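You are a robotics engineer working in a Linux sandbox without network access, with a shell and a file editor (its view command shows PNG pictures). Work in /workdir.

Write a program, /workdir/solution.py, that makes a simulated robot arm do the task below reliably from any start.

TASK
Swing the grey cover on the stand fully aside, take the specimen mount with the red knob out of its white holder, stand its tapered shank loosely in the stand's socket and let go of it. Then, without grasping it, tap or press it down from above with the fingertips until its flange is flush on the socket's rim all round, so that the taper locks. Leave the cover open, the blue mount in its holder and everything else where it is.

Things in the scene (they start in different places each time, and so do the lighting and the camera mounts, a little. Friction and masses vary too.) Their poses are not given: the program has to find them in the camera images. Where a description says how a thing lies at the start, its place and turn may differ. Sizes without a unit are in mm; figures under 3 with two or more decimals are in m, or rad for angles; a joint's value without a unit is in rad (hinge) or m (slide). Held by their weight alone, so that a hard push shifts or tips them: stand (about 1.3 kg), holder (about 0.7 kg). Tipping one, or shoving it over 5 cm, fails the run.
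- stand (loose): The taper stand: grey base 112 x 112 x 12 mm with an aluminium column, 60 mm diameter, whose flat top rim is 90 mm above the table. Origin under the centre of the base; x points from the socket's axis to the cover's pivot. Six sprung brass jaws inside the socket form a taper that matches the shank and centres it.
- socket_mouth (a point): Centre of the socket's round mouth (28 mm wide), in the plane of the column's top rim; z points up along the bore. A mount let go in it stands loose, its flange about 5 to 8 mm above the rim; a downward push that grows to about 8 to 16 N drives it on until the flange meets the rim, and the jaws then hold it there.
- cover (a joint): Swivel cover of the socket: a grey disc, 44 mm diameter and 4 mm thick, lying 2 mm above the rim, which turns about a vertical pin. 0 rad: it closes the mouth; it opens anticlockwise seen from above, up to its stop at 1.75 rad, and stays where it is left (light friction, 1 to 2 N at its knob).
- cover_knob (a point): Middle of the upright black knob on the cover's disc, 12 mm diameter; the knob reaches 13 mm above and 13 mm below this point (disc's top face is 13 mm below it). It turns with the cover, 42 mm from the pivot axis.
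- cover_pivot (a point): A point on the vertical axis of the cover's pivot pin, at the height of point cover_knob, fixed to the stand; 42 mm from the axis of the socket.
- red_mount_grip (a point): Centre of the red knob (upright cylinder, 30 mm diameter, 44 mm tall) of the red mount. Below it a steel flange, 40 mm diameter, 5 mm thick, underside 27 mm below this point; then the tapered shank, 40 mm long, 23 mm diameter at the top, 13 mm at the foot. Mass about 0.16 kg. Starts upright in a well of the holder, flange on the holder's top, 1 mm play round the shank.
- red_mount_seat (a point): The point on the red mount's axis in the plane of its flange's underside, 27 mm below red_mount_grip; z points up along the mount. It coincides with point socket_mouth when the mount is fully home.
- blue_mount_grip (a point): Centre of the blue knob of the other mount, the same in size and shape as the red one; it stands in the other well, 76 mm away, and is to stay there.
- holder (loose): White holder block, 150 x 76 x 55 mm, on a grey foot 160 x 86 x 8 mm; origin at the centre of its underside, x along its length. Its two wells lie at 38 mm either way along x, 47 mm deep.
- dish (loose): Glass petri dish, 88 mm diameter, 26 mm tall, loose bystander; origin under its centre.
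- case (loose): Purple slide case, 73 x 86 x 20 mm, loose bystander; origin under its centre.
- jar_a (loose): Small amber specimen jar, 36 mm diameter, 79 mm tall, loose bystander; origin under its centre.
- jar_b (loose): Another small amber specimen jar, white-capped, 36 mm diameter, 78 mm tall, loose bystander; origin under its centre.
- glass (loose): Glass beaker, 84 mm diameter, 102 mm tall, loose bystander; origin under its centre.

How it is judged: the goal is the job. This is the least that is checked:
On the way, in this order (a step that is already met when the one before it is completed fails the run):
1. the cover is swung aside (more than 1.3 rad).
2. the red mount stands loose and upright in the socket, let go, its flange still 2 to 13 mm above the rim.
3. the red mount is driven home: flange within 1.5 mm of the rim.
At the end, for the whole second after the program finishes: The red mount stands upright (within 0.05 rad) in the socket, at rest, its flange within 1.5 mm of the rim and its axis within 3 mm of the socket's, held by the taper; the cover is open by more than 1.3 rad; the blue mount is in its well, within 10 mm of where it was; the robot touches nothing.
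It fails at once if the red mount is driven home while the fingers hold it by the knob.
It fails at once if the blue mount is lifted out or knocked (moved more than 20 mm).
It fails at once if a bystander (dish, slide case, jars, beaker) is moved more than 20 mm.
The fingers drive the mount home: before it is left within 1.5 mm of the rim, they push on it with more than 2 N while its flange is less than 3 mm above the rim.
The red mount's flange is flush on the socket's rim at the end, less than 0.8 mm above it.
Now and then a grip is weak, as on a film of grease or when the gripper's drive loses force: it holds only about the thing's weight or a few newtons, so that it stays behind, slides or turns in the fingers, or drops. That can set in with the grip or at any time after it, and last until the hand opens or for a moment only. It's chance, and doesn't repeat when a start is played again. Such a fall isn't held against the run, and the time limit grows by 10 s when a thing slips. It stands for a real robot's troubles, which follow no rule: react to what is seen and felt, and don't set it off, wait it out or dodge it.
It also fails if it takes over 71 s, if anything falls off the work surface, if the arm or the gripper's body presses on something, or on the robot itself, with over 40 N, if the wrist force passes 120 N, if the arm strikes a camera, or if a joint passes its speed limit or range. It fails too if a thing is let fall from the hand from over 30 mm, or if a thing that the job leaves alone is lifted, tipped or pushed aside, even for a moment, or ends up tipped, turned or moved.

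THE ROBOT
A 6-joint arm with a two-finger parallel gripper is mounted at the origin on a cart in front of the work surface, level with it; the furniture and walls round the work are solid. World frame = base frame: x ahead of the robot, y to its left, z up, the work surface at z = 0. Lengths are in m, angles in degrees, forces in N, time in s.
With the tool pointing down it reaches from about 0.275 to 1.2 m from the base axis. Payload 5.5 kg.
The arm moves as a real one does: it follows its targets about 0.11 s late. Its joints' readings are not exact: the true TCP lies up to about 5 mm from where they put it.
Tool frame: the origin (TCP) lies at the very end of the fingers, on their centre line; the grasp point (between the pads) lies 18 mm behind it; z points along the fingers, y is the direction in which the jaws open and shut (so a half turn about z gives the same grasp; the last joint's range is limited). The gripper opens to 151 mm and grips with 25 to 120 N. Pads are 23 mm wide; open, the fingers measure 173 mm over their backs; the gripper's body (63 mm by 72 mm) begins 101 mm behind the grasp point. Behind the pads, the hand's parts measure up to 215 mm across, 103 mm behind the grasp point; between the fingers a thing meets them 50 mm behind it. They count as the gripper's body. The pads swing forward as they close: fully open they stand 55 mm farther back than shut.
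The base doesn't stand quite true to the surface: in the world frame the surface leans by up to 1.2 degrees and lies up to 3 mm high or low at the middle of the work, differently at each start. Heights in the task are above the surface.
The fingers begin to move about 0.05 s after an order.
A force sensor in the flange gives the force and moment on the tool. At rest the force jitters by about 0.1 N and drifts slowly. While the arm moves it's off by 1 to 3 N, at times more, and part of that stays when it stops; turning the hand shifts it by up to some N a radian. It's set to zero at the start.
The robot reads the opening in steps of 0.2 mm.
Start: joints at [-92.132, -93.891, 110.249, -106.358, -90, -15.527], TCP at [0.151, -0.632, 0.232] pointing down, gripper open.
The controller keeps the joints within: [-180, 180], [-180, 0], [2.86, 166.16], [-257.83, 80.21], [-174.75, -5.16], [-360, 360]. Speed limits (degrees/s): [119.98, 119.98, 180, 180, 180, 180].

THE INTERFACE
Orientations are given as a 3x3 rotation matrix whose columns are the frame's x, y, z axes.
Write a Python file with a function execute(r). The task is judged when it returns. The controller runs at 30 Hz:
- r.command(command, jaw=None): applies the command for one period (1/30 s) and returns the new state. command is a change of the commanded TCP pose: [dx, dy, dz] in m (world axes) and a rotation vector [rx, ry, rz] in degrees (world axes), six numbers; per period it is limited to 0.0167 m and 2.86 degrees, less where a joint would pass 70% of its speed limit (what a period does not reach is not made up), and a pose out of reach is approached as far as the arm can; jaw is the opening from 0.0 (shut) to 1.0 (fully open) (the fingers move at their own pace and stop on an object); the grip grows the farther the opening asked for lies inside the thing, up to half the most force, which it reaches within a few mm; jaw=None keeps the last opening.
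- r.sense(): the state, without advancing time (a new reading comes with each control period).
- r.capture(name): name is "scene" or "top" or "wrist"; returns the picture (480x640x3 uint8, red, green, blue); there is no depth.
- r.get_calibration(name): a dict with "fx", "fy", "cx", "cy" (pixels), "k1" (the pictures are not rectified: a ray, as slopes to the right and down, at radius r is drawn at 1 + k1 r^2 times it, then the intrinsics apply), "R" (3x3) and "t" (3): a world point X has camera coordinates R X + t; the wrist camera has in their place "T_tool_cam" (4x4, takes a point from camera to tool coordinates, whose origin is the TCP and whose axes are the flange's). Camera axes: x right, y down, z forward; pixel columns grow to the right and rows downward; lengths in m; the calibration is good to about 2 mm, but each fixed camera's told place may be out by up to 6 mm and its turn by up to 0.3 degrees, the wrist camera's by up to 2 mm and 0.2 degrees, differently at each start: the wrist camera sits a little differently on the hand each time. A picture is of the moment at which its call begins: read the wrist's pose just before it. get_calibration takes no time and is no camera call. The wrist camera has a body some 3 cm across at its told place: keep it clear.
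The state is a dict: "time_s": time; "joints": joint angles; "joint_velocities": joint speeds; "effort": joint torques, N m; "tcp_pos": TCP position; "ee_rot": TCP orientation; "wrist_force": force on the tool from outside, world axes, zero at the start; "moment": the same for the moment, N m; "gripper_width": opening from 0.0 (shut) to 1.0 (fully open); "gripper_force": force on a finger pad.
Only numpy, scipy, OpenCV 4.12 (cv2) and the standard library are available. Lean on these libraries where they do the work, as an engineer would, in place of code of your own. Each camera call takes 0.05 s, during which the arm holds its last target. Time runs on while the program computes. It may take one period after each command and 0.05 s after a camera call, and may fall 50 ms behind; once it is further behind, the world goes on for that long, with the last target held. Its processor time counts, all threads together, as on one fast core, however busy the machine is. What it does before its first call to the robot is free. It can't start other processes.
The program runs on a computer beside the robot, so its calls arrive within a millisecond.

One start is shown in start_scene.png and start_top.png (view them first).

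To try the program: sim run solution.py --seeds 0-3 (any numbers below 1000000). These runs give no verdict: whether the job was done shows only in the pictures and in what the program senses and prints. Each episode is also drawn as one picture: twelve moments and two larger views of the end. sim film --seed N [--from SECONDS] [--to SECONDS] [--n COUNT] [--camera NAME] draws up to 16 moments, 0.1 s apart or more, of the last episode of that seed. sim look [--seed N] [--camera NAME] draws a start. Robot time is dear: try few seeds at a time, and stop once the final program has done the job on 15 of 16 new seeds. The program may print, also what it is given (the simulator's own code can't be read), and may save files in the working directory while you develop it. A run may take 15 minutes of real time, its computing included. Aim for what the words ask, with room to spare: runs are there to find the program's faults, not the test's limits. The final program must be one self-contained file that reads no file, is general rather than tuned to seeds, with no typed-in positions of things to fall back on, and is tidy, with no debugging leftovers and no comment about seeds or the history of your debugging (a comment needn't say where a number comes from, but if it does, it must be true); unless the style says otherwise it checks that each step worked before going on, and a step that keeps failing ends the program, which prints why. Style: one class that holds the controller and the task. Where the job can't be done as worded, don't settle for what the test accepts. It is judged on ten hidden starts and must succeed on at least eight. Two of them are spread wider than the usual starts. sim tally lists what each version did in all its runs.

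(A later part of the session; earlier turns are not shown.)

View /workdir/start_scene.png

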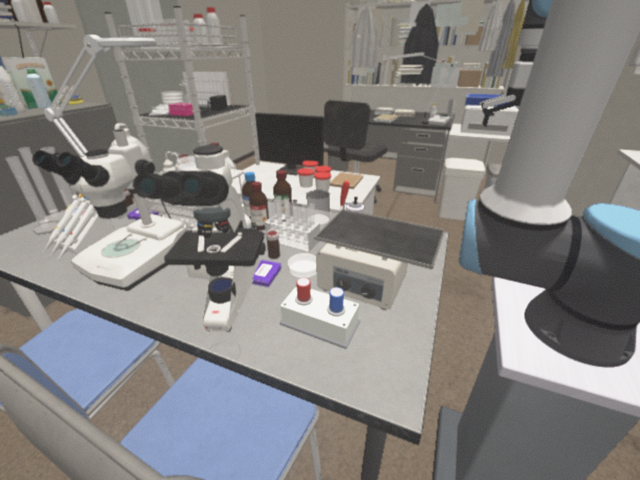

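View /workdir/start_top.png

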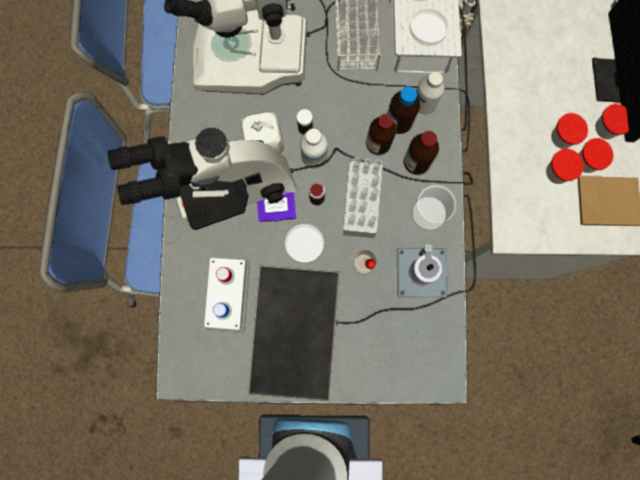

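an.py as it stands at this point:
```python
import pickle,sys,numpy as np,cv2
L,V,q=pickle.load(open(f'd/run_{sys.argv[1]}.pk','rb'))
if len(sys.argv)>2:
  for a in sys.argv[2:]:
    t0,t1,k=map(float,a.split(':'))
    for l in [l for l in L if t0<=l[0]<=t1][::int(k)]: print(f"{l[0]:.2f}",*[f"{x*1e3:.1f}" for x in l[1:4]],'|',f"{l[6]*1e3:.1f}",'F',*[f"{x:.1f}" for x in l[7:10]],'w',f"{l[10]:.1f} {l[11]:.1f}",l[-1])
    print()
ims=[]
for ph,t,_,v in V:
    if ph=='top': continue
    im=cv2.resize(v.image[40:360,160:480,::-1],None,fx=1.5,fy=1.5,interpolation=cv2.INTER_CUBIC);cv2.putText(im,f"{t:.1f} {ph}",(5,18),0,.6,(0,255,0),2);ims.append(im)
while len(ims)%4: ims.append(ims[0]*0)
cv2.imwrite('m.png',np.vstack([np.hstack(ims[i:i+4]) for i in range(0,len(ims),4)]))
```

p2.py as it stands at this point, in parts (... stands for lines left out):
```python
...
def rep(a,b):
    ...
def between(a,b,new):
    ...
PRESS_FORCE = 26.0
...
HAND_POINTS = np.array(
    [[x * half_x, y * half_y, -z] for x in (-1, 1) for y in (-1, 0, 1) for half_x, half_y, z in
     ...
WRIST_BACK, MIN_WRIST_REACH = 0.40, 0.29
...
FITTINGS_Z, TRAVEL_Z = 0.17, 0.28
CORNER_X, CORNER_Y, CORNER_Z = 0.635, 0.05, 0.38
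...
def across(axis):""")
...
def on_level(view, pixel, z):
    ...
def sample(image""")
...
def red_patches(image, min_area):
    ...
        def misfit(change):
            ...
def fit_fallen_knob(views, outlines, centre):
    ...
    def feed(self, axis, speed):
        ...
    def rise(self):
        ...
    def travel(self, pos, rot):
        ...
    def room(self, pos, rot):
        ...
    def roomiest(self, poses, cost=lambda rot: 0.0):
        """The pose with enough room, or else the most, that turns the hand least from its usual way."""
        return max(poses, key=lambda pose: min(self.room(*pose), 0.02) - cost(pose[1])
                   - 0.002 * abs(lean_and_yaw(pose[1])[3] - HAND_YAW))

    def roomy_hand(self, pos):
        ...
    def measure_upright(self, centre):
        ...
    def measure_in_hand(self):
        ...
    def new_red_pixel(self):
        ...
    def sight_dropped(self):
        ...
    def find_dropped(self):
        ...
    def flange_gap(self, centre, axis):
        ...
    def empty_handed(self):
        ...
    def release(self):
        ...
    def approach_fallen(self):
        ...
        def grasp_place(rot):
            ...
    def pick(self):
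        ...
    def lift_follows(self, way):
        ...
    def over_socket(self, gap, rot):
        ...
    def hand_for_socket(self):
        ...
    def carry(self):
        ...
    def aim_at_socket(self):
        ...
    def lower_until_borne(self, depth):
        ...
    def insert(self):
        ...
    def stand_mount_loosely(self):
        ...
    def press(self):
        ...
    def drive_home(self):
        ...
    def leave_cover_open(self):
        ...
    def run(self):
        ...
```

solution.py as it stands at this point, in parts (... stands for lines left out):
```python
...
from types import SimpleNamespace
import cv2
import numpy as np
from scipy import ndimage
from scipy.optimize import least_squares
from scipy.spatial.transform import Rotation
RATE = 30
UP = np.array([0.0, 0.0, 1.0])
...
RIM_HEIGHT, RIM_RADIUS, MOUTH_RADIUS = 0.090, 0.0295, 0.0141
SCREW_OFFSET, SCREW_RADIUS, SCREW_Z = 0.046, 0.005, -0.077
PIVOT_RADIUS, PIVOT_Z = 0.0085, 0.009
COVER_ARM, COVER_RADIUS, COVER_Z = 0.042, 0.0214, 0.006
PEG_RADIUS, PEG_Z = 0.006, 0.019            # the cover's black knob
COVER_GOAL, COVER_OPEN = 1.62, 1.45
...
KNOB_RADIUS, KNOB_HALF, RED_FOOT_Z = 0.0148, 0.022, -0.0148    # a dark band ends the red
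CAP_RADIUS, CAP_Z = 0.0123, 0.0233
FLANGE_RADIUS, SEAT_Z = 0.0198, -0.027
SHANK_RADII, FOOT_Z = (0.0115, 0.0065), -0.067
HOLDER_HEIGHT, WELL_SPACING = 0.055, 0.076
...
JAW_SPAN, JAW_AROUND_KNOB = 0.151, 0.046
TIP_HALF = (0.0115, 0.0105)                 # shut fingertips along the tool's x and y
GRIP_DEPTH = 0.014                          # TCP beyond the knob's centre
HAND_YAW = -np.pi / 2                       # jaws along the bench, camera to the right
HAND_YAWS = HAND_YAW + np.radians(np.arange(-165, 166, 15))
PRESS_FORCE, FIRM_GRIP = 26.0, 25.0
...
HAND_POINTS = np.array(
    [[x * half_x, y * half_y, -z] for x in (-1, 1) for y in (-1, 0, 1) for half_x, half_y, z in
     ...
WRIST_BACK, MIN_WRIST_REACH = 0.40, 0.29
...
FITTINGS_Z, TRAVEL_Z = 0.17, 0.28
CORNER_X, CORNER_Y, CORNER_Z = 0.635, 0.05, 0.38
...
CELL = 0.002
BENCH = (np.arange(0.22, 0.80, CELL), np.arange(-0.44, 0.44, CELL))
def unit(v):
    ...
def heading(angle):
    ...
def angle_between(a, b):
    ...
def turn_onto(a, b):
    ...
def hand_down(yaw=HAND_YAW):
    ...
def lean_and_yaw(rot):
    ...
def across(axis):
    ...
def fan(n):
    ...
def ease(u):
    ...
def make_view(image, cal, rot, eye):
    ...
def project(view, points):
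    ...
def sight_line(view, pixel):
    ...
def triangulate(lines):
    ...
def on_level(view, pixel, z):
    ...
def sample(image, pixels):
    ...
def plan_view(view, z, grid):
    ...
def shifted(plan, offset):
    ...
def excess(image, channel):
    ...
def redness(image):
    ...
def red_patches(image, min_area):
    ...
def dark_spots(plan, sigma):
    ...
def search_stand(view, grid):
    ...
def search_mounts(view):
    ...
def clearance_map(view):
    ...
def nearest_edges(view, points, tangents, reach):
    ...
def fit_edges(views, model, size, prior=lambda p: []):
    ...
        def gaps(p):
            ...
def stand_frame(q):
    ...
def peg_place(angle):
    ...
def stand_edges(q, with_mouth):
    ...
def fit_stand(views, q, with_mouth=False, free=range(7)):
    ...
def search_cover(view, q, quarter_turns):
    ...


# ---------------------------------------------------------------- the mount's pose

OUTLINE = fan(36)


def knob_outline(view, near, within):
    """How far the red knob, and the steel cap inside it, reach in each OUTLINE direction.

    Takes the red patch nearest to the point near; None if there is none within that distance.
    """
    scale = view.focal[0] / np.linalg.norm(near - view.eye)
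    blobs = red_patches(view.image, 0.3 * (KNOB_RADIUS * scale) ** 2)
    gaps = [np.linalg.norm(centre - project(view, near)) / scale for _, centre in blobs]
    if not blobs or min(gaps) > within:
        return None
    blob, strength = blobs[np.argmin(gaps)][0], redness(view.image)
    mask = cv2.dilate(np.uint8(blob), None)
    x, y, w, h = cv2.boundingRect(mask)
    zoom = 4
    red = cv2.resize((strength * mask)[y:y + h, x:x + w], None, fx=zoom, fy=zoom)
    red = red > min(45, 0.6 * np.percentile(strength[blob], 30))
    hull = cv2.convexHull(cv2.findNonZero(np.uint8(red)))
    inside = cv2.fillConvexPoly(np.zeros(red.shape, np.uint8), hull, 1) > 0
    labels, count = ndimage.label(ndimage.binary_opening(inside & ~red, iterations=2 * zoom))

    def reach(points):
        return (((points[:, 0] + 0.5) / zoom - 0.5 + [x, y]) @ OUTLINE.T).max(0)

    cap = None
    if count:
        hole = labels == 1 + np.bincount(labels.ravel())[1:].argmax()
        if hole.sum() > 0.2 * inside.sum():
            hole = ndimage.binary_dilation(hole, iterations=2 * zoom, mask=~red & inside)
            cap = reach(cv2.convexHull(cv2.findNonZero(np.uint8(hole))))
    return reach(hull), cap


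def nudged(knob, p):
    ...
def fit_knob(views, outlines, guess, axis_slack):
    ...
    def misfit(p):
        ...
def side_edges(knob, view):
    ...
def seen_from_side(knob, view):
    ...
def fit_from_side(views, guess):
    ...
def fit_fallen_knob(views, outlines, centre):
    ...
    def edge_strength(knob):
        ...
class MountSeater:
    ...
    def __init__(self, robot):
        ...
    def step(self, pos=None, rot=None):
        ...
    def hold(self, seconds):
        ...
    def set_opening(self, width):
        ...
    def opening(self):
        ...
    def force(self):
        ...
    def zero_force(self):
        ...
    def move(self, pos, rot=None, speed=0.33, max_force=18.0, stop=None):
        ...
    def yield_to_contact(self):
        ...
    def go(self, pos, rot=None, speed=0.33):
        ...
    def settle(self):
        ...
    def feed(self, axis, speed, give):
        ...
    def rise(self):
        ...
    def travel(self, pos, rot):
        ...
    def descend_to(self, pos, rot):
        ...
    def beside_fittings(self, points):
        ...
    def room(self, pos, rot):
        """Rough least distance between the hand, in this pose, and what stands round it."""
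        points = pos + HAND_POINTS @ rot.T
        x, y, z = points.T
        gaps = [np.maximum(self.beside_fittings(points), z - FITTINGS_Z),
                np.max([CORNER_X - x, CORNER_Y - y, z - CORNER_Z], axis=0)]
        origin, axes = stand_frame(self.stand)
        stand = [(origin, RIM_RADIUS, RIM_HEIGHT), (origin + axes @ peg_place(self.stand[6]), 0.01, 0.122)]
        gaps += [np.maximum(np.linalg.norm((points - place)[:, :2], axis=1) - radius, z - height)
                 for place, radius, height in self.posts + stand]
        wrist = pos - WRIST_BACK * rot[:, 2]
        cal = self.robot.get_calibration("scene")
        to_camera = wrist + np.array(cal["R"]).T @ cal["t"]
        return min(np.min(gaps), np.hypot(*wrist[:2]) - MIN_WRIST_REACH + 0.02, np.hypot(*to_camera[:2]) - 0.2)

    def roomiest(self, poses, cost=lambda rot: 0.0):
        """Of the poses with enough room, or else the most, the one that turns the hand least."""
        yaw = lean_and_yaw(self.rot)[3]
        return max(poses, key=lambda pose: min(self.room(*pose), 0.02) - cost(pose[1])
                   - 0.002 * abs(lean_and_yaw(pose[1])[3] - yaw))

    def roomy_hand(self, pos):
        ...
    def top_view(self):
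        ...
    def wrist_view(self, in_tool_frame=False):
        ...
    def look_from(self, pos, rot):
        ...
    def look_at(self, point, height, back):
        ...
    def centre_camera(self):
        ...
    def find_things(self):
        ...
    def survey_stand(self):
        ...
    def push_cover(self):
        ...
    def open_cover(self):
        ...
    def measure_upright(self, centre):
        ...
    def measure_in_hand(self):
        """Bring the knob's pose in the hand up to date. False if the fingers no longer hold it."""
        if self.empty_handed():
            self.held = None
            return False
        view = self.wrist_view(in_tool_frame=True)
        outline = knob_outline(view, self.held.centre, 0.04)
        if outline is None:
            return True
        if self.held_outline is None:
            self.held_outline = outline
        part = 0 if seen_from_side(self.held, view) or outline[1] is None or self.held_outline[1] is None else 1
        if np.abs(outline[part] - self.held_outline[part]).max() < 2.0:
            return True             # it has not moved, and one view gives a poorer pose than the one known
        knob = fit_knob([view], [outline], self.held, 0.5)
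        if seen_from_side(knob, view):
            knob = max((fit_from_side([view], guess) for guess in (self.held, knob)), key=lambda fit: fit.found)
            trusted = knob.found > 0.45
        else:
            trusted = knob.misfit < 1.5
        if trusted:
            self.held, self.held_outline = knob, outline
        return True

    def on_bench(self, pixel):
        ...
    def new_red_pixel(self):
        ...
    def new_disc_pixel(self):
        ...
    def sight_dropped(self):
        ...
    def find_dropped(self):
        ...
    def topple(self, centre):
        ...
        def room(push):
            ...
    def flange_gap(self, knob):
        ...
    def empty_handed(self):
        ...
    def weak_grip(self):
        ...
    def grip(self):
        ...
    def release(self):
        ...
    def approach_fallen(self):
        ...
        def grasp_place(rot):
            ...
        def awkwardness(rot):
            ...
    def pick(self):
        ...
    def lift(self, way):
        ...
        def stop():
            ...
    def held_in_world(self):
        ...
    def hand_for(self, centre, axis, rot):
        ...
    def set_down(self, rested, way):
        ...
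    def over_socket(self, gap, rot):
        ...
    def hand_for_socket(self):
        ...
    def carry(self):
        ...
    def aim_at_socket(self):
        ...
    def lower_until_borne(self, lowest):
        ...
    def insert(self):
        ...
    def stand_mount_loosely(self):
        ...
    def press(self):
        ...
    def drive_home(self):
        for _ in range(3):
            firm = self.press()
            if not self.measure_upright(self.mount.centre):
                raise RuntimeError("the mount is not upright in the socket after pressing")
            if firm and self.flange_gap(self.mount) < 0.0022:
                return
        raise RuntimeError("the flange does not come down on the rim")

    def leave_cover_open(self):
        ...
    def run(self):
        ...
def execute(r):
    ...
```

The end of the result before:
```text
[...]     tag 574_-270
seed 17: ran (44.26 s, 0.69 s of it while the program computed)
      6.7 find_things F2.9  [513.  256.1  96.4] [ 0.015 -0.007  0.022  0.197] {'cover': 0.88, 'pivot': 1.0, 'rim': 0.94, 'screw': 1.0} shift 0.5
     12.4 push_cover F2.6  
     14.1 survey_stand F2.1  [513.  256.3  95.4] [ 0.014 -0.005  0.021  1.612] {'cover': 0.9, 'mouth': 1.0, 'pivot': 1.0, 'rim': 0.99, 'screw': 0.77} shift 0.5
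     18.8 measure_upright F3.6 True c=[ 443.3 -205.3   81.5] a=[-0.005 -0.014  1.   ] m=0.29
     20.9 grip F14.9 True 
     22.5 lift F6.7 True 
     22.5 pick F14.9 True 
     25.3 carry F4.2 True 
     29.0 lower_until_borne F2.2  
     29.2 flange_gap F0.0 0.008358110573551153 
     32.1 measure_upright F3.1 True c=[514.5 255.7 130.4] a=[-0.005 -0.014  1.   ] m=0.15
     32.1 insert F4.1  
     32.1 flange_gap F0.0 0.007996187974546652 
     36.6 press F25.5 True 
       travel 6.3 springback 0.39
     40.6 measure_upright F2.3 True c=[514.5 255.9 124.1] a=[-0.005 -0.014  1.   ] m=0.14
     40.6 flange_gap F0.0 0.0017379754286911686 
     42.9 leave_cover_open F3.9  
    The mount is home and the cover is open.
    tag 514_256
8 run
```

```bash
cd /workdir; python3 - <<'E'
s=open('solution.py').read()
def rep(a,b):
    global s
    assert s.count(a)==1,(s.count(a),a)
    s=s.replace(a,b)
rep("        yaw = lean_and_yaw(self.rot)[3]\n","")
rep("[3] - yaw))","[3] - HAND_YAW))")
rep("the one that turns the hand least.","the one nearest to the hand's usual yaw.")
rep("self.flange_gap(self.mount) < 0.0022","self.flange_gap(self.mount) < 0.0026")
open('solution.py','w').write(s)
E
(cat solution.py devtail.py hook_drop.py; echo "WHEN=lambda s:(0.35 if s.stand[1]>0.22 else 1.55 if s.stand[1]<0 else 1.75)") > devd.py;  sim run devd.py --seeds 6,7,8,10 | grep -v "measure_in_hand\|flange_gap\|find_things\|push_cover\|survey\|printed"
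cat > hook_weak.py <<'E'
_step=Dev.step
def _s(s,pos=None,rot=None):
    if s.phase==('lift' if s.stand is not None and s.stand[1]>0 else 'carry') and s.pos[2]>.15 and not hasattr(s,'t0'): s.t0=s.state['time_s'];print('WEAK')
    if hasattr(s,'t0') and not hasattr(s,'done'):
        dt=s.state['time_s']-s.t0
        if .3<dt<.5: s.jaw=.02995/.151
        if dt>.5: s.jaw=.0305/.151
        if dt>.56: s.jaw=0.;s.done=1
    _step(s,pos,rot)
Dev.step=_s
E
cat solution.py devtail.py hook_weak.py > devw.py; sim run devw.py --seeds 17,18 | grep -v "find_things\|push_cover\|survey\|printed"
```

```text
seed 6: ran (27.77 s, 1.16 s of it while the program computed)
  peaks (forces smoothed over 0.04 s; joint_speed as a share of its limit): {'wrist_N': 8.15, 'joint_speed': 0.47}
     18.7 measure_upright F5.2 True c=[ 484.5 -218.7   86.8] a=[ 0.011 -0.003  1.   ] m=0.26
     20.8 grip F14.7 True 
     22.3 lift F7.1 True 
     22.3 pick F14.7 True 
       socket hand  att [ 0.01  0.01  0.   -1.57]
    DROP at [ 0.4817 -0.1435  0.28  ]
     23.0 carry F2.7 False 
    The mount got away; looking for it.
     24.4 sight_dropped F0.9 [346. 278.] 
     26.4 find_dropped F5.4  c=[ 547.7 -100.1   38.4] a=[0.166 0.92  0.356] m=0.88
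    Giving up: the dropped mount lies where the hand has no room to grasp it
    tag 467_223
seed 7: ran (26.78 s, 1.13 s of it while the program computed)
  peaks (forces smoothed over 0.04 s; joint_speed as a share of its limit): {'wrist_N': 8.1, 'joint_speed': 0.43}
     16.3 measure_upright F4.1 True c=[533.6 192.2  86.6] a=[-0.007 -0.013  1.   ] m=0.28
     18.4 grip F15.1 True 
     19.9 lift F6.6 True 
     19.9 pick F15.1 True 
       socket hand  att [-0.   -0.01  0.   -1.57]
    DROP at [ 0.4401 -0.2175  0.28  ]
     21.8 carry F3.4 False 
    The mount got away; looking for it.
     23.2 sight_dropped F2.6 [355.  288.5] 
     25.4 find_dropped F3.9  c=[ 527.3 -113.6   34.2] a=[0.336 0.903 0.268] m=1.13
    Giving up: the dropped mount lies where the hand has no room to grasp it
    tag 432_-252
seed 8: ran (28.65 s, 1.47 s of it while the program computed)
  peaks (forces smoothed over 0.04 s; joint_speed as a share of its limit): {'wrist_N': 8.48, 'joint_speed': 0.5}
     19.4 measure_upright F6.7 True c=[ 433.2 -265.    84.9] a=[0.005 0.004 1.   ] m=0.32
     21.4 grip F15.8 True 
     23.0 lift F6.7 True 
     23.0 pick F15.8 True 
       socket hand  att [-0.    0.    0.   -1.05]
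    DROP at [ 0.4371 -0.198   0.28  ]
     23.7 carry F3.4 False 
    The mount got away; looking for it.
     25.1 sight_dropped F1.1 [350.  337.5] 
     27.3 find_dropped F6.0  c=[434.2 -80.1  10.3] a=[ 0.376  0.889 -0.26 ] m=0.84
    Giving up: the dropped mount lies where the hand has no room to grasp it
    tag 463_253
seed 10: ran (49.18 s, 1.14 s of it while the program computed)
  peaks (forces smoothed over 0.04 s; joint_speed as a share of its limit): {'wrist_N': 25.45, 'joint_speed': 0.46}
     17.6 measure_upright F3.7 True c=[ 437.6 -132.1   84.7] a=[ 0.008 -0.007  1.   ] m=0.34
     19.7 grip F15.8 True 
     21.2 lift F7.6 True 
     21.2 pick F15.8 True 
       socket hand  att [ 0.    0.01  0.   -1.57]
    DROP at [0.4517 0.1802 0.1933]
     23.3 carry F3.4 True 
     23.6 aim_at_socket F0.0  [450.8 180.6  94.1] {'cover': 0.88, 'mouth': 0.47, 'pivot': 1.0, 'rim': 0.85, 'screw': 0.75}
     23.6 insert F2.8  
    The mount got away; looking for it.
     24.9 sight_dropped F1.7 [222.  328.5] 
     28.3 measure_upright F3.0 True c=[451.3 180.4 122. ] a=[ 0.008 -0.007  1.   ] m=0.33
     28.3 find_dropped F4.2  c=[451.3 180.4 122. ] a=[ 0.008 -0.007  1.   ] m=0.33
     30.0 measure_upright F3.2 True c=[451.3 180.5 121.8] a=[ 0.008 -0.007  1.   ] m=0.33
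     32.2 grip F19.1 True 
     33.6 lift F8.6 True 
     33.6 pick F19.1 True 
       socket hand  att [-0.    0.01  0.   -1.57]
     34.3 carry F2.9 True 
     34.8 aim_at_socket F0.0  [451.  180.5  94.1] {'cover': 0.8, 'mouth': 0.72, 'pivot': 1.0, 'rim': 0.79, 'screw': 0.59}
       socket hand  att [-0.    0.01  0.   -1.57]
     38.2 lower_until_borne F3.2  
     41.3 measure_upright F3.9 True c=[451.6 180.3 127.6] a=[ 0.008 -0.007  1.   ] m=0.33
     41.3 insert F3.9  
     45.3 press F26.3 True 
     47.0 measure_upright F2.5 True c=[451.5 180.4 121.6] a=[ 0.008 -0.007  1.   ] m=0.32
     47.8 leave_cover_open F2.0  
    The mount is home and the cover is open.
    tag 451_180
seed 6 drawn, picture: /workdir/pics/film_27_6.png
seed 7 drawn, picture: /workdir/pics/film_27_7.png
seed 8 drawn, picture: /workdir/pics/film_27_8.png
seed 10 drawn, picture: /workdir/pics/film_27_10.png
4 run
seed 17: ran (53.19 s, 0.72 s of it while the program computed)
  peaks (forces smoothed over 0.04 s; joint_speed as a share of its limit): {'wrist_N': 25.07, 'joint_speed': 0.45}
     18.8 measure_upright F3.4 True c=[ 443.3 -205.3   81.5] a=[-0.005 -0.014  1.   ] m=0.29
     20.9 grip F14.8 True 
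     21.0 measure_in_hand F0.0 True c=[  0.   0. -14.] a=[ 0.006  0.    -1.   ] m=0.00
     21.5 measure_in_hand F0.0 True c=[  0.   0. -14.] a=[ 0.006  0.    -1.   ] m=0.00
    WEAK
     22.2 lift F6.6 False 
    The mount slips; setting it down to grip it again.
     22.3 measure_in_hand F0.0 True c=[  0.   0. -14.] a=[ 0.006  0.    -1.   ] m=0.00
     22.8 measure_in_hand F0.0 True c=[-0.5 -0.  13.4] a=[ 0.018  0.005 -1.   ] m=0.49
     25.8 set_down F8.8  
     27.0 pick F14.8 False 
     27.0 flange_gap F0.0 inf 
     31.6 measure_upright F6.4 True c=[ 440.4 -204.9   80.2] a=[-0.005 -0.014  1.   ] m=0.20
     33.7 grip F15.5 True 
     33.8 measure_in_hand F0.0 True c=[  0.   0. -14.] a=[ 0.012  0.    -1.   ] m=0.00
     34.3 measure_in_hand F0.0 True c=[  0.   0. -14.] a=[ 0.012  0.    -1.   ] m=0.00
     35.3 measure_in_hand F0.0 True c=[  0.   0. -14.] a=[ 0.012  0.    -1.   ] m=0.00
     35.3 lift F6.9 True 
     35.3 pick F15.5 True 
       socket hand  att [ 0.   -0.01  0.   -1.57]
     38.0 carry F4.9 True 
     38.6 aim_at_socket F0.0  [513.  256.   95.5] {'cover': 0.93, 'mouth': 0.69, 'pivot': 1.0, 'rim': 0.79, 'screw': 0.62}
     38.6 measure_in_hand F0.0 True c=[  0.   0. -14.] a=[ 0.012  0.    -1.   ] m=0.00
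       socket hand  att [ 0.   -0.01  0.   -1.57]
     39.6 measure_in_hand F0.0 True c=[  0.   0. -14.] a=[ 0.012  0.    -1.   ] m=0.00
     42.0 lower_until_borne F2.2  
     42.1 measure_in_hand F0.0 True c=[  0.   0. -14.] a=[ 0.012  0.    -1.   ] m=0.00
     42.1 flange_gap F0.0 0.006246490852601959 
     45.0 measure_upright F3.2 True c=[512.8 255.5 129.3] a=[-0.005 -0.015  1.   ] m=0.23
     45.0 insert F4.8  
     45.0 flange_gap F0.0 0.006803815843849303 
     49.3 press F25.6 True 
     51.0 measure_upright F2.7 True c=[512.8 255.6 123.2] a=[-0.005 -0.015  1.   ] m=0.23
     51.0 flange_gap F0.0 0.0007164213204650864 
     51.8 leave_cover_open F2.3  
    The mount is home and the cover is open.
    tag 513_256
seed 18: ran (34.98 s, 1.07 s of it while the program computed)
  peaks (forces smoothed over 0.04 s; joint_speed as a share of its limit): {'wrist_N': 8.14, 'joint_speed': 0.46}
     17.0 measure_upright F5.2 True c=[513.7 288.9  84.3] a=[-0.015  0.002  1.   ] m=0.23
     19.1 grip F15.5 True 
     19.1 measure_in_hand F0.0 True c=[  0.   0. -14.] a=[ 0.012  0.    -1.   ] m=0.00
     19.7 measure_in_hand F0.0 True c=[  0.   0. -14.] a=[ 0.012  0.    -1.   ] m=0.00
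     20.6 measure_in_hand F0.0 True c=[  0.   0. -14.] a=[ 0.012  0.    -1.   ] m=0.00
     20.6 lift F7.1 True 
     20.6 pick F15.5 True 
       socket hand  att [-0.01 -0.01  0.   -1.57]
    WEAK
     23.6 carry F9.0 True 
     24.1 aim_at_socket F0.0  [ 400.5 -204.9   89.1] {'cover': 0.88, 'mouth': 0.66, 'pivot': 1.0, 'rim': 0.73, 'screw': 0.58}
     24.2 measure_in_hand F0.0 True c=[  0.   0. -14.] a=[ 0.012  0.    -1.   ] m=0.00
       socket hand  att [-0.01 -0.01  0.   -1.57]
     25.2 measure_in_hand F0.0 True c=[  0.   0. -14.] a=[ 0.012  0.    -1.   ] m=0.00
     26.2 lower_until_borne F4.4  
     26.4 measure_in_hand F0.0 True c=[  0.   0. -14.] a=[ 0.012  0.    -1.   ] m=0.00
     26.4 flange_gap F0.0 0.03644438794112128 
    The shank did not go in; trying again.
     27.4 aim_at_socket F0.0  [ 400.5 -204.9   89.1] {'cover': 0.88, 'mouth': 0.66, 'pivot': 1.0, 'rim': 0.77, 'screw': 0.61}
     27.4 measure_in_hand F0.0 True c=[  0.   0. -14.] a=[ 0.012  0.    -1.   ] m=0.00
       socket hand  att [-0.01 -0.01  0.   -1.57]
     28.4 measure_in_hand F0.0 True c=[  0.   0. -14.] a=[ 0.012  0.    -1.   ] m=0.00
     29.4 lower_until_borne F6.2  
     29.6 measure_in_hand F0.0 True c=[  0.   0. -14.] a=[ 0.012  0.    -1.   ] m=0.00
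     29.6 flange_gap F0.0 0.03508224661760911 
    The shank did not go in; trying again.
     30.6 aim_at_socket F0.0  [ 400.4 -204.9   89.1] {'cover': 0.88, 'mouth': 0.66, 'pivot': 1.0, 'rim': 0.71, 'screw': 0.58}
     30.7 measure_in_hand F0.0 True c=[  0.   0. -14.] a=[ 0.012  0.    -1.   ] m=0.00
       socket hand  att [-0.01 -0.01  0.   -1.57]
     31.7 measure_in_hand F0.0 True c=[  0.   0. -14.] a=[ 0.012  0.    -1.   ] m=0.00
     32.7 lower_until_borne F3.9  
     32.9 measure_in_hand F0.0 True c=[  0.   0. -14.] a=[ 0.012  0.    -1.   ] m=0.00
     32.9 flange_gap F0.0 0.03649436394813547 
    The shank did not go in; trying again.
    Giving up: the shank does not go into the socket
    tag 400_-205
seed 17 drawn, picture: /workdir/pics/film_29_17.png
seed 18 drawn, picture: /workdir/pics/film_29_18.png
2 run
```

```bash
cd /workdir; python3 an.py 513_256 22:27:4;  python3 an.py 400_-205 21.4:22.4:2; python3 - <<'E'
import pickle,cv2,numpy as np
def W(t): return [v for v in pickle.load(open(f'd/run_{t}.pk','rb'))[1] if v[0]!='top']
a=[W(t)[-2][3].image for t in('467_223','432_-252','463_253')]
w=W('400_-205');b=[w[11][3].image,w[13][3].image,W('513_256')[10][3].image]
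cv2.imwrite('m.png',np.vstack([np.hstack(a),np.hstack(b)])[...,::-1])
E
```

View /workdir/m.png

```text
22.00 443.3 -205.2 168.7 | 198.5 F 0.1 -0.2 -3.7 w 27.4 60.2 lift
22.13 443.4 -205.4 207.2 | 235.6 F 1.0 0.6 -1.8 w 27.4 60.3 lift
22.32 443.8 -205.7 252.3 | 257.7 F -0.1 -0.5 2.7 w 29.9 2.2 set_down
22.45 443.8 -205.8 254.5 | 241.4 F 0.0 -0.5 1.9 w 30.5 0.0 set_down
22.58 442.8 -204.8 241.9 | 251.0 F -0.5 0.1 -8.8 w 24.1 62.7 set_down
22.72 443.8 -205.8 250.2 | 251.0 F 0.4 -0.3 -1.1 w 24.1 62.7 set_down
22.90 443.7 -205.7 250.8 | 250.5 F -0.0 -0.2 -2.0 w 26.8 31.6 set_down
23.03 443.7 -205.7 249.8 | 248.2 F 0.4 -0.3 -2.0 w 26.8 31.6 set_down
23.17 443.7 -205.7 247.2 | 244.3 F 0.3 -0.4 -1.6 w 26.8 31.6 set_down
23.30 443.7 -205.7 242.9 | 238.9 F 0.4 -0.1 -1.8 w 26.8 31.6 set_down
23.43 443.7 -205.7 237.2 | 232.2 F 0.8 -0.2 -1.0 w 26.8 31.6 set_down
23.57 443.7 -205.7 230.3 | 224.5 F -0.4 -0.7 -2.0 w 26.8 31.6 set_down
23.70 443.8 -205.7 222.3 | 215.8 F 0.3 -0.6 -1.8 w 26.8 31.6 set_down
23.83 443.8 -205.7 213.5 | 206.4 F 0.1 -0.5 -1.1 w 26.8 31.6 set_down
23.97 443.8 -205.7 203.9 | 196.4 F 0.1 -0.2 -1.3 w 26.8 31.6 set_down
24.10 443.8 -205.7 193.8 | 186.1 F -0.1 -0.2 -1.6 w 26.8 31.4 set_down
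24.23 443.8 -205.7 183.5 | 175.5 F 0.6 -1.3 -2.0 w 26.8 31.4 set_down
24.37 443.8 -205.7 172.9 | 165.0 F 0.4 -0.5 -2.4 w 26.8 31.4 set_down
24.50 443.8 -205.7 162.4 | 154.6 F 0.6 -0.7 -1.9 w 26.8 31.4 set_down
24.63 443.8 -205.7 152.0 | 144.5 F 0.2 -0.3 -1.5 w 26.8 31.4 set_down
24.77 443.8 -205.7 142.1 | 134.9 F 0.9 -0.6 -1.2 w 26.8 31.4 set_down
24.90 443.8 -205.7 132.7 | 126.0 F 1.0 -0.1 -1.3 w 26.8 31.4 set_down
25.03 443.8 -205.7 124.0 | 118.1 F 0.6 -0.2 -2.4 w 26.8 31.4 set_down
25.17 443.8 -205.7 116.2 | 111.1 F 0.1 -0.3 -1.3 w 26.8 31.4 set_down
25.30 443.8 -205.7 109.6 | 105.4 F 0.8 -0.8 -1.5 w 26.8 31.4 set_down
25.43 443.8 -205.7 104.2 | 101.1 F 0.5 -0.2 -1.6 w 26.8 31.4 set_down
25.57 443.8 -205.7 100.3 | 98.4 F 0.5 -0.4 -1.5 w 26.8 31.4 set_down
25.70 443.8 -205.7 98.0 | 97.4 F 0.1 -0.3 -1.7 w 26.8 31.4 set_down
25.83 443.8 -205.7 97.3 | 97.4 F -0.1 -0.5 -1.9 w 26.8 31.4 set_down
25.97 443.8 -205.7 97.3 | 97.4 F 0.2 -0.3 -1.8 w 28.5 12.8 pick
26.10 443.9 -205.8 97.4 | 97.4 F 0.3 -0.4 -0.3 w 33.2 0.0 pick
26.23 444.0 -205.8 97.4 | 97.4 F 0.1 -0.4 -0.1 w 46.0 0.0 pick
26.37 443.9 -205.8 97.5 | 98.8 F 0.2 -0.5 -0.6 w 46.0 0.0 pick
26.50 443.8 -205.7 100.9 | 108.3 F -0.2 0.3 -1.6 w 46.0 0.0 pick
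26.63 443.8 -205.7 111.7 | 123.0 F 1.2 0.2 -0.9 w 46.0 0.0 pick
26.77 443.9 -205.8 126.6 | 138.2 F 0.2 0.9 -0.6 w 46.0 0.0 pick
26.90 444.0 -205.9 141.0 | 149.4 F -0.0 0.7 -0.3 w 46.0 0.0 pick

21.42 489.1 182.3 279.9 | 280.0 F -0.8 -0.7 -1.0 w 22.8 61.6 carry
21.48 484.9 164.1 279.9 | 280.0 F -0.7 -0.6 -1.9 w 22.8 61.6 carry
21.55 480.6 145.1 279.9 | 280.0 F -1.0 -0.6 -1.9 w 22.8 61.6 carry
21.62 476.0 125.4 279.9 | 280.0 F -0.7 0.4 -1.8 w 22.8 61.6 carry
21.68 471.4 105.2 279.9 | 280.0 F -1.9 0.7 -2.1 w 22.8 61.6 carry
21.75 466.6 84.5 280.0 | 280.0 F -0.7 0.3 -3.0 w 22.8 61.6 carry
21.82 461.8 63.6 280.0 | 280.0 F -0.5 -0.2 -1.4 w 22.8 61.6 carry
21.88 456.9 42.5 280.0 | 280.0 F -1.4 -1.0 -1.4 w 22.8 61.6 carry
21.95 452.1 21.4 279.9 | 280.0 F -2.5 1.2 -2.7 w 22.8 61.6 carry
22.02 447.2 0.5 279.9 | 280.0 F -1.4 -0.4 -2.3 w 22.8 61.6 carry
22.08 442.4 -20.2 279.9 | 280.0 F -2.6 0.4 -2.9 w 22.8 61.6 carry
22.15 437.7 -40.4 279.9 | 280.0 F -2.1 -2.4 -2.5 w 22.8 61.6 carry
22.22 433.2 -60.1 279.9 | 280.0 F -2.5 -1.9 -1.0 w 22.8 61.6 carry
22.28 428.8 -79.2 279.9 | 280.0 F -1.6 -0.4 -3.2 w 22.8 61.6 carry
22.35 424.5 -97.3 279.9 | 280.0 F -2.7 0.9 -2.2 w 22.8 61.6 carry
```

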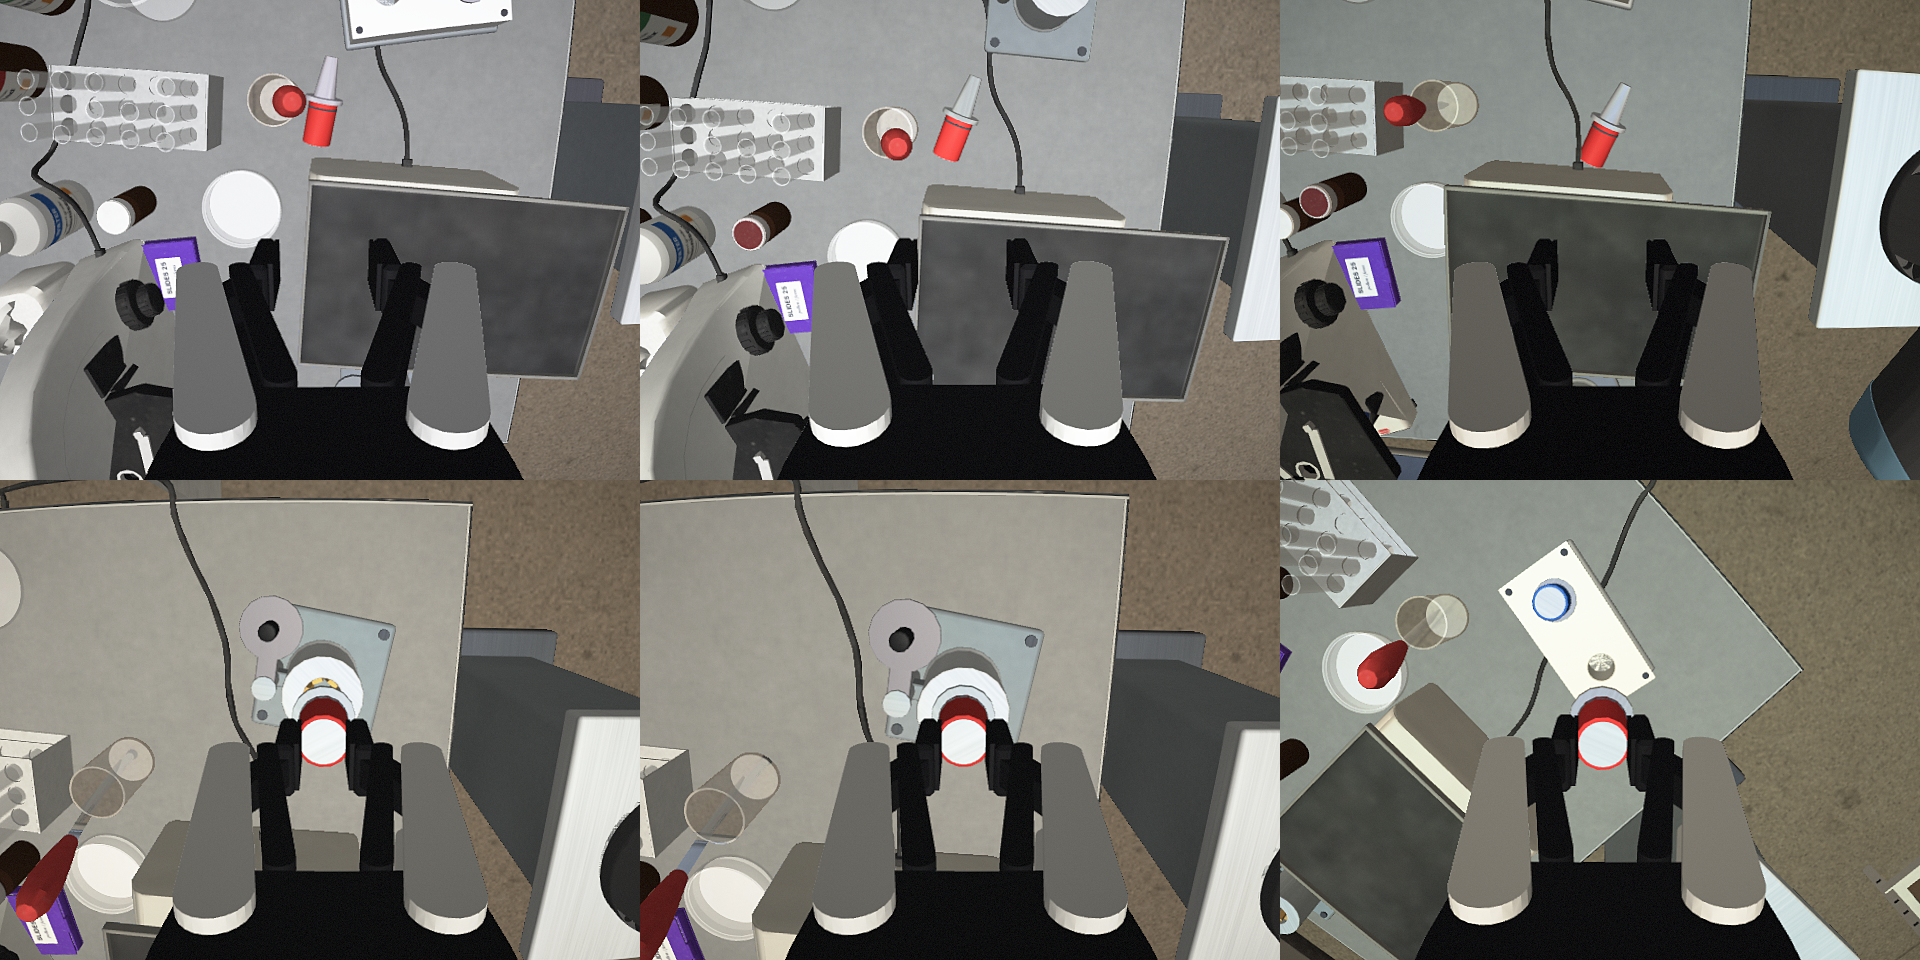

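```bash
cd /workdir; python3 - <<'E'
s=open('solution.py').read()
def rep(a,b):
    global s
    assert s.count(a)==1,(s.count(a),a)
    s=s.replace(a,b)
rep("def knob_outline(view, near, within):","def knob_outline(view, near, within, pieces=False):")
rep("""    Takes the red patch nearest to the point near; None if there is none within that distance.
""","""    Takes the red patch nearest to the point near, or with pieces all patches within the given
    distance of it; None if there is none within that distance.
""")
i=s.index("    blobs = red_patches(view.image, 0.3");j=s.index("    mask = cv2.dilate(np.uint8(blob)")
s=s[:i]+"""    patches = [(np.linalg.norm(middle - project(view, near)) / scale, mask)
               for mask, middle in red_patches(view.image, (0.08 if pieces else 0.3) * (KNOB_RADIUS * scale) ** 2)]
    masks = [mask for gap, mask in sorted(patches, key=lambda patch: patch[0]) if gap < within]
    if not masks:
        return None
    blob, strength = np.any(masks, axis=0) if pieces else masks[0], redness(view.image)
"""+s[j:]
rep("outline = knob_outline(view, self.held.centre, 0.04)","""# The pads can cut the red ring in two when the knob has slid to their tips.
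        outline = knob_outline(view, self.held.centre, 0.032, pieces=not seen_from_side(self.held, view))""")
rep("gaps = [np.maximum(self.beside_fittings(points), z - FITTINGS_Z),","gaps = [z, np.maximum(self.beside_fittings(points), z - FITTINGS_Z),")
open('solution.py','w').write(s)
E
cat > t6.py <<'E'
import pickle,time
from solution import *
np.set_printoptions(precision=3,suppress=True,linewidth=170)
def W(t): return [v for v in pickle.load(open(f'd/run_{t}.pk','rb'))[1] if v[0]!='top']
h=SimpleNamespace(centre=np.array([0,0,-.014]),axis=-UP)
for t in('400_-205','513_256'):
  for ph,tt,tool,v in W(t):
    if tool and ph=='measure_in_hand':
        o=knob_outline(v,h.centre,.032,True);print(round(tt,1),o[1] is not None,fit_knob([v],[o],h,.5))
for t,c in(('467_223',[.548,-.1,.02]),('432_-252',[.527,-.113,.02]),('463_253',[.434,-.08,.015]),('545_-259',[.542,-.118,.015])):
    vs=[v[3] for v in W(t)[-2:]];c=np.array(c);O=[knob_outline(v,c,.03) for v in vs]
    k=fit_fallen_knob(vs,O,c);print(k,[o[1] is None for o in O]);print('   ',fit_from_side(vs,k))
    k.axis=unit(k.axis*[1,1,0]);print('   ',fit_from_side(vs,fit_knob(vs,O,k,.01)))
E
python3 t6.py
```

```text
19.1 True namespace(centre=array([ 0.001, -0.   , -0.015]), axis=array([ 0.026,  0.003, -1.   ]), misfit=np.float64(0.2967824045256256))
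19.6 True namespace(centre=array([ 0.   , -0.   , -0.015]), axis=array([ 0.034,  0.002, -0.999]), misfit=np.float64(0.22245225079388814))
20.6 True namespace(centre=array([ 0.001, -0.   , -0.015]), axis=array([ 0.028,  0.001, -1.   ]), misfit=np.float64(0.3176480514875948))
24.1 True namespace(centre=array([-0.001,  0.   ,  0.017]), axis=array([ 0.041, -0.009, -0.999]), misfit=np.float64(0.6975762301474244))
25.1 True namespace(centre=array([-0.001,  0.   ,  0.017]), axis=array([ 0.034, -0.008, -0.999]), misfit=np.float64(0.6849491967412733))
26.3 True namespace(centre=array([-0.001,  0.   ,  0.017]), axis=array([ 0.026, -0.006, -1.   ]), misfit=np.float64(0.6854532835319826))
27.3 True namespace(centre=array([-0.001,  0.   ,  0.017]), axis=array([ 0.04 , -0.01 , -0.999]), misfit=np.float64(0.711533524229611))
28.4 True namespace(centre=array([-0.001,  0.   ,  0.017]), axis=array([ 0.033, -0.009, -0.999]), misfit=np.float64(0.6874864541351562))
29.6 True namespace(centre=array([-0.001,  0.   ,  0.017]), axis=array([ 0.027, -0.006, -1.   ]), misfit=np.float64(0.6796427736291378))
30.6 True namespace(centre=array([-0.001,  0.   ,  0.017]), axis=array([ 0.041, -0.009, -0.999]), misfit=np.float64(0.7084098539800412))
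31.6 True namespace(centre=array([-0.001,  0.   ,  0.017]), axis=array([ 0.034, -0.009, -0.999]), misfit=np.float64(0.689928612275825))
32.8 True namespace(centre=array([-0.001,  0.   ,  0.017]), axis=array([ 0.026, -0.006, -1.   ]), misfit=np.float64(0.6894842675788677))
20.9 True namespace(centre=array([ 0.001, -0.   , -0.014]), axis=array([-0.004,  0.012, -1.   ]), misfit=np.float64(0.35208904466686913))
21.4 True namespace(centre=array([ 0.001, -0.   , -0.014]), axis=array([-0.006,  0.012, -1.   ]), misfit=np.float64(0.3745441522448256))
22.2 True namespace(centre=array([ 0.   , -0.   , -0.015]), axis=array([ 0.002,  0.005, -1.   ]), misfit=np.float64(0.3180171773864068))
22.8 True namespace(centre=array([-0.   , -0.   ,  0.013]), axis=array([ 0.018,  0.005, -1.   ]), misfit=np.float64(0.4892414360538713))
33.7 True namespace(centre=array([ 0.001,  0.   , -0.015]), axis=array([ 0.007, -0.008, -1.   ]), misfit=np.float64(0.371364041809707))
34.2 True namespace(centre=array([ 0.001,  0.   , -0.015]), axis=array([ 0.005, -0.006, -1.   ]), misfit=np.float64(0.3741463847480934))
35.2 True namespace(centre=array([ 0.   ,  0.   , -0.015]), axis=array([ 0.017, -0.006, -1.   ]), misfit=np.float64(0.31824992320084494))
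38.5 True namespace(centre=array([ 0.001,  0.   , -0.016]), axis=array([ 0.003, -0.005, -1.   ]), misfit=np.float64(0.35772123453893645))
39.5 True namespace(centre=array([ 0.001,  0.   , -0.016]), axis=array([ 0.004, -0.004, -1.   ]), misfit=np.float64(0.36330499188124765))
42.1 True namespace(centre=array([ 0.001,  0.   , -0.015]), axis=array([ 0.016, -0.001, -1.   ]), misfit=np.float64(0.30266103085705115))
namespace(centre=array([ 0.548, -0.1  ,  0.038]), axis=array([0.166, 0.921, 0.354]), misfit=np.float64(0.8792661025439483)) [True, True]
    namespace(centre=array([ 0.548, -0.096,  0.055]), axis=array([0.132, 0.945, 0.299]), found=np.float64(0.546875))
    namespace(centre=array([ 0.549, -0.098,  0.021]), axis=array([ 0.177,  0.974, -0.138]), found=np.float64(0.859375))
namespace(centre=array([ 0.527, -0.114,  0.034]), axis=array([0.337, 0.904, 0.264]), misfit=np.float64(1.127755649153295)) [True, True]
    namespace(centre=array([ 0.528, -0.112,  0.014]), axis=array([ 0.372,  0.925, -0.074]), found=np.float64(0.8177083333333334))
    namespace(centre=array([ 0.528, -0.112,  0.013]), axis=array([ 0.364,  0.927, -0.094]), found=np.float64(0.859375))
namespace(centre=array([ 0.434, -0.08 ,  0.01 ]), axis=array([ 0.376,  0.889, -0.26 ]), misfit=np.float64(0.8358356259882764)) [True, True]
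    namespace(centre=array([ 0.434, -0.08 ,  0.016]), axis=array([ 0.417,  0.898, -0.143]), found=np.float64(0.8489583333333334))
    namespace(centre=array([ 0.434, -0.08 ,  0.016]), axis=array([ 0.418,  0.897, -0.14 ]), found=np.float64(0.859375))
namespace(centre=array([ 0.542, -0.12 ,  0.036]), axis=array([0.126, 0.959, 0.253]), misfit=np.float64(1.2200054758431034)) [True, True]
    namespace(centre=array([ 0.539, -0.118,  0.025]), axis=array([0.067, 0.993, 0.099]), found=np.float64(0.5885416666666666))
    namespace(centre=array([ 0.541, -0.119,  0.018]), axis=array([ 0.116,  0.986, -0.122]), found=np.float64(0.9114583333333334))
```

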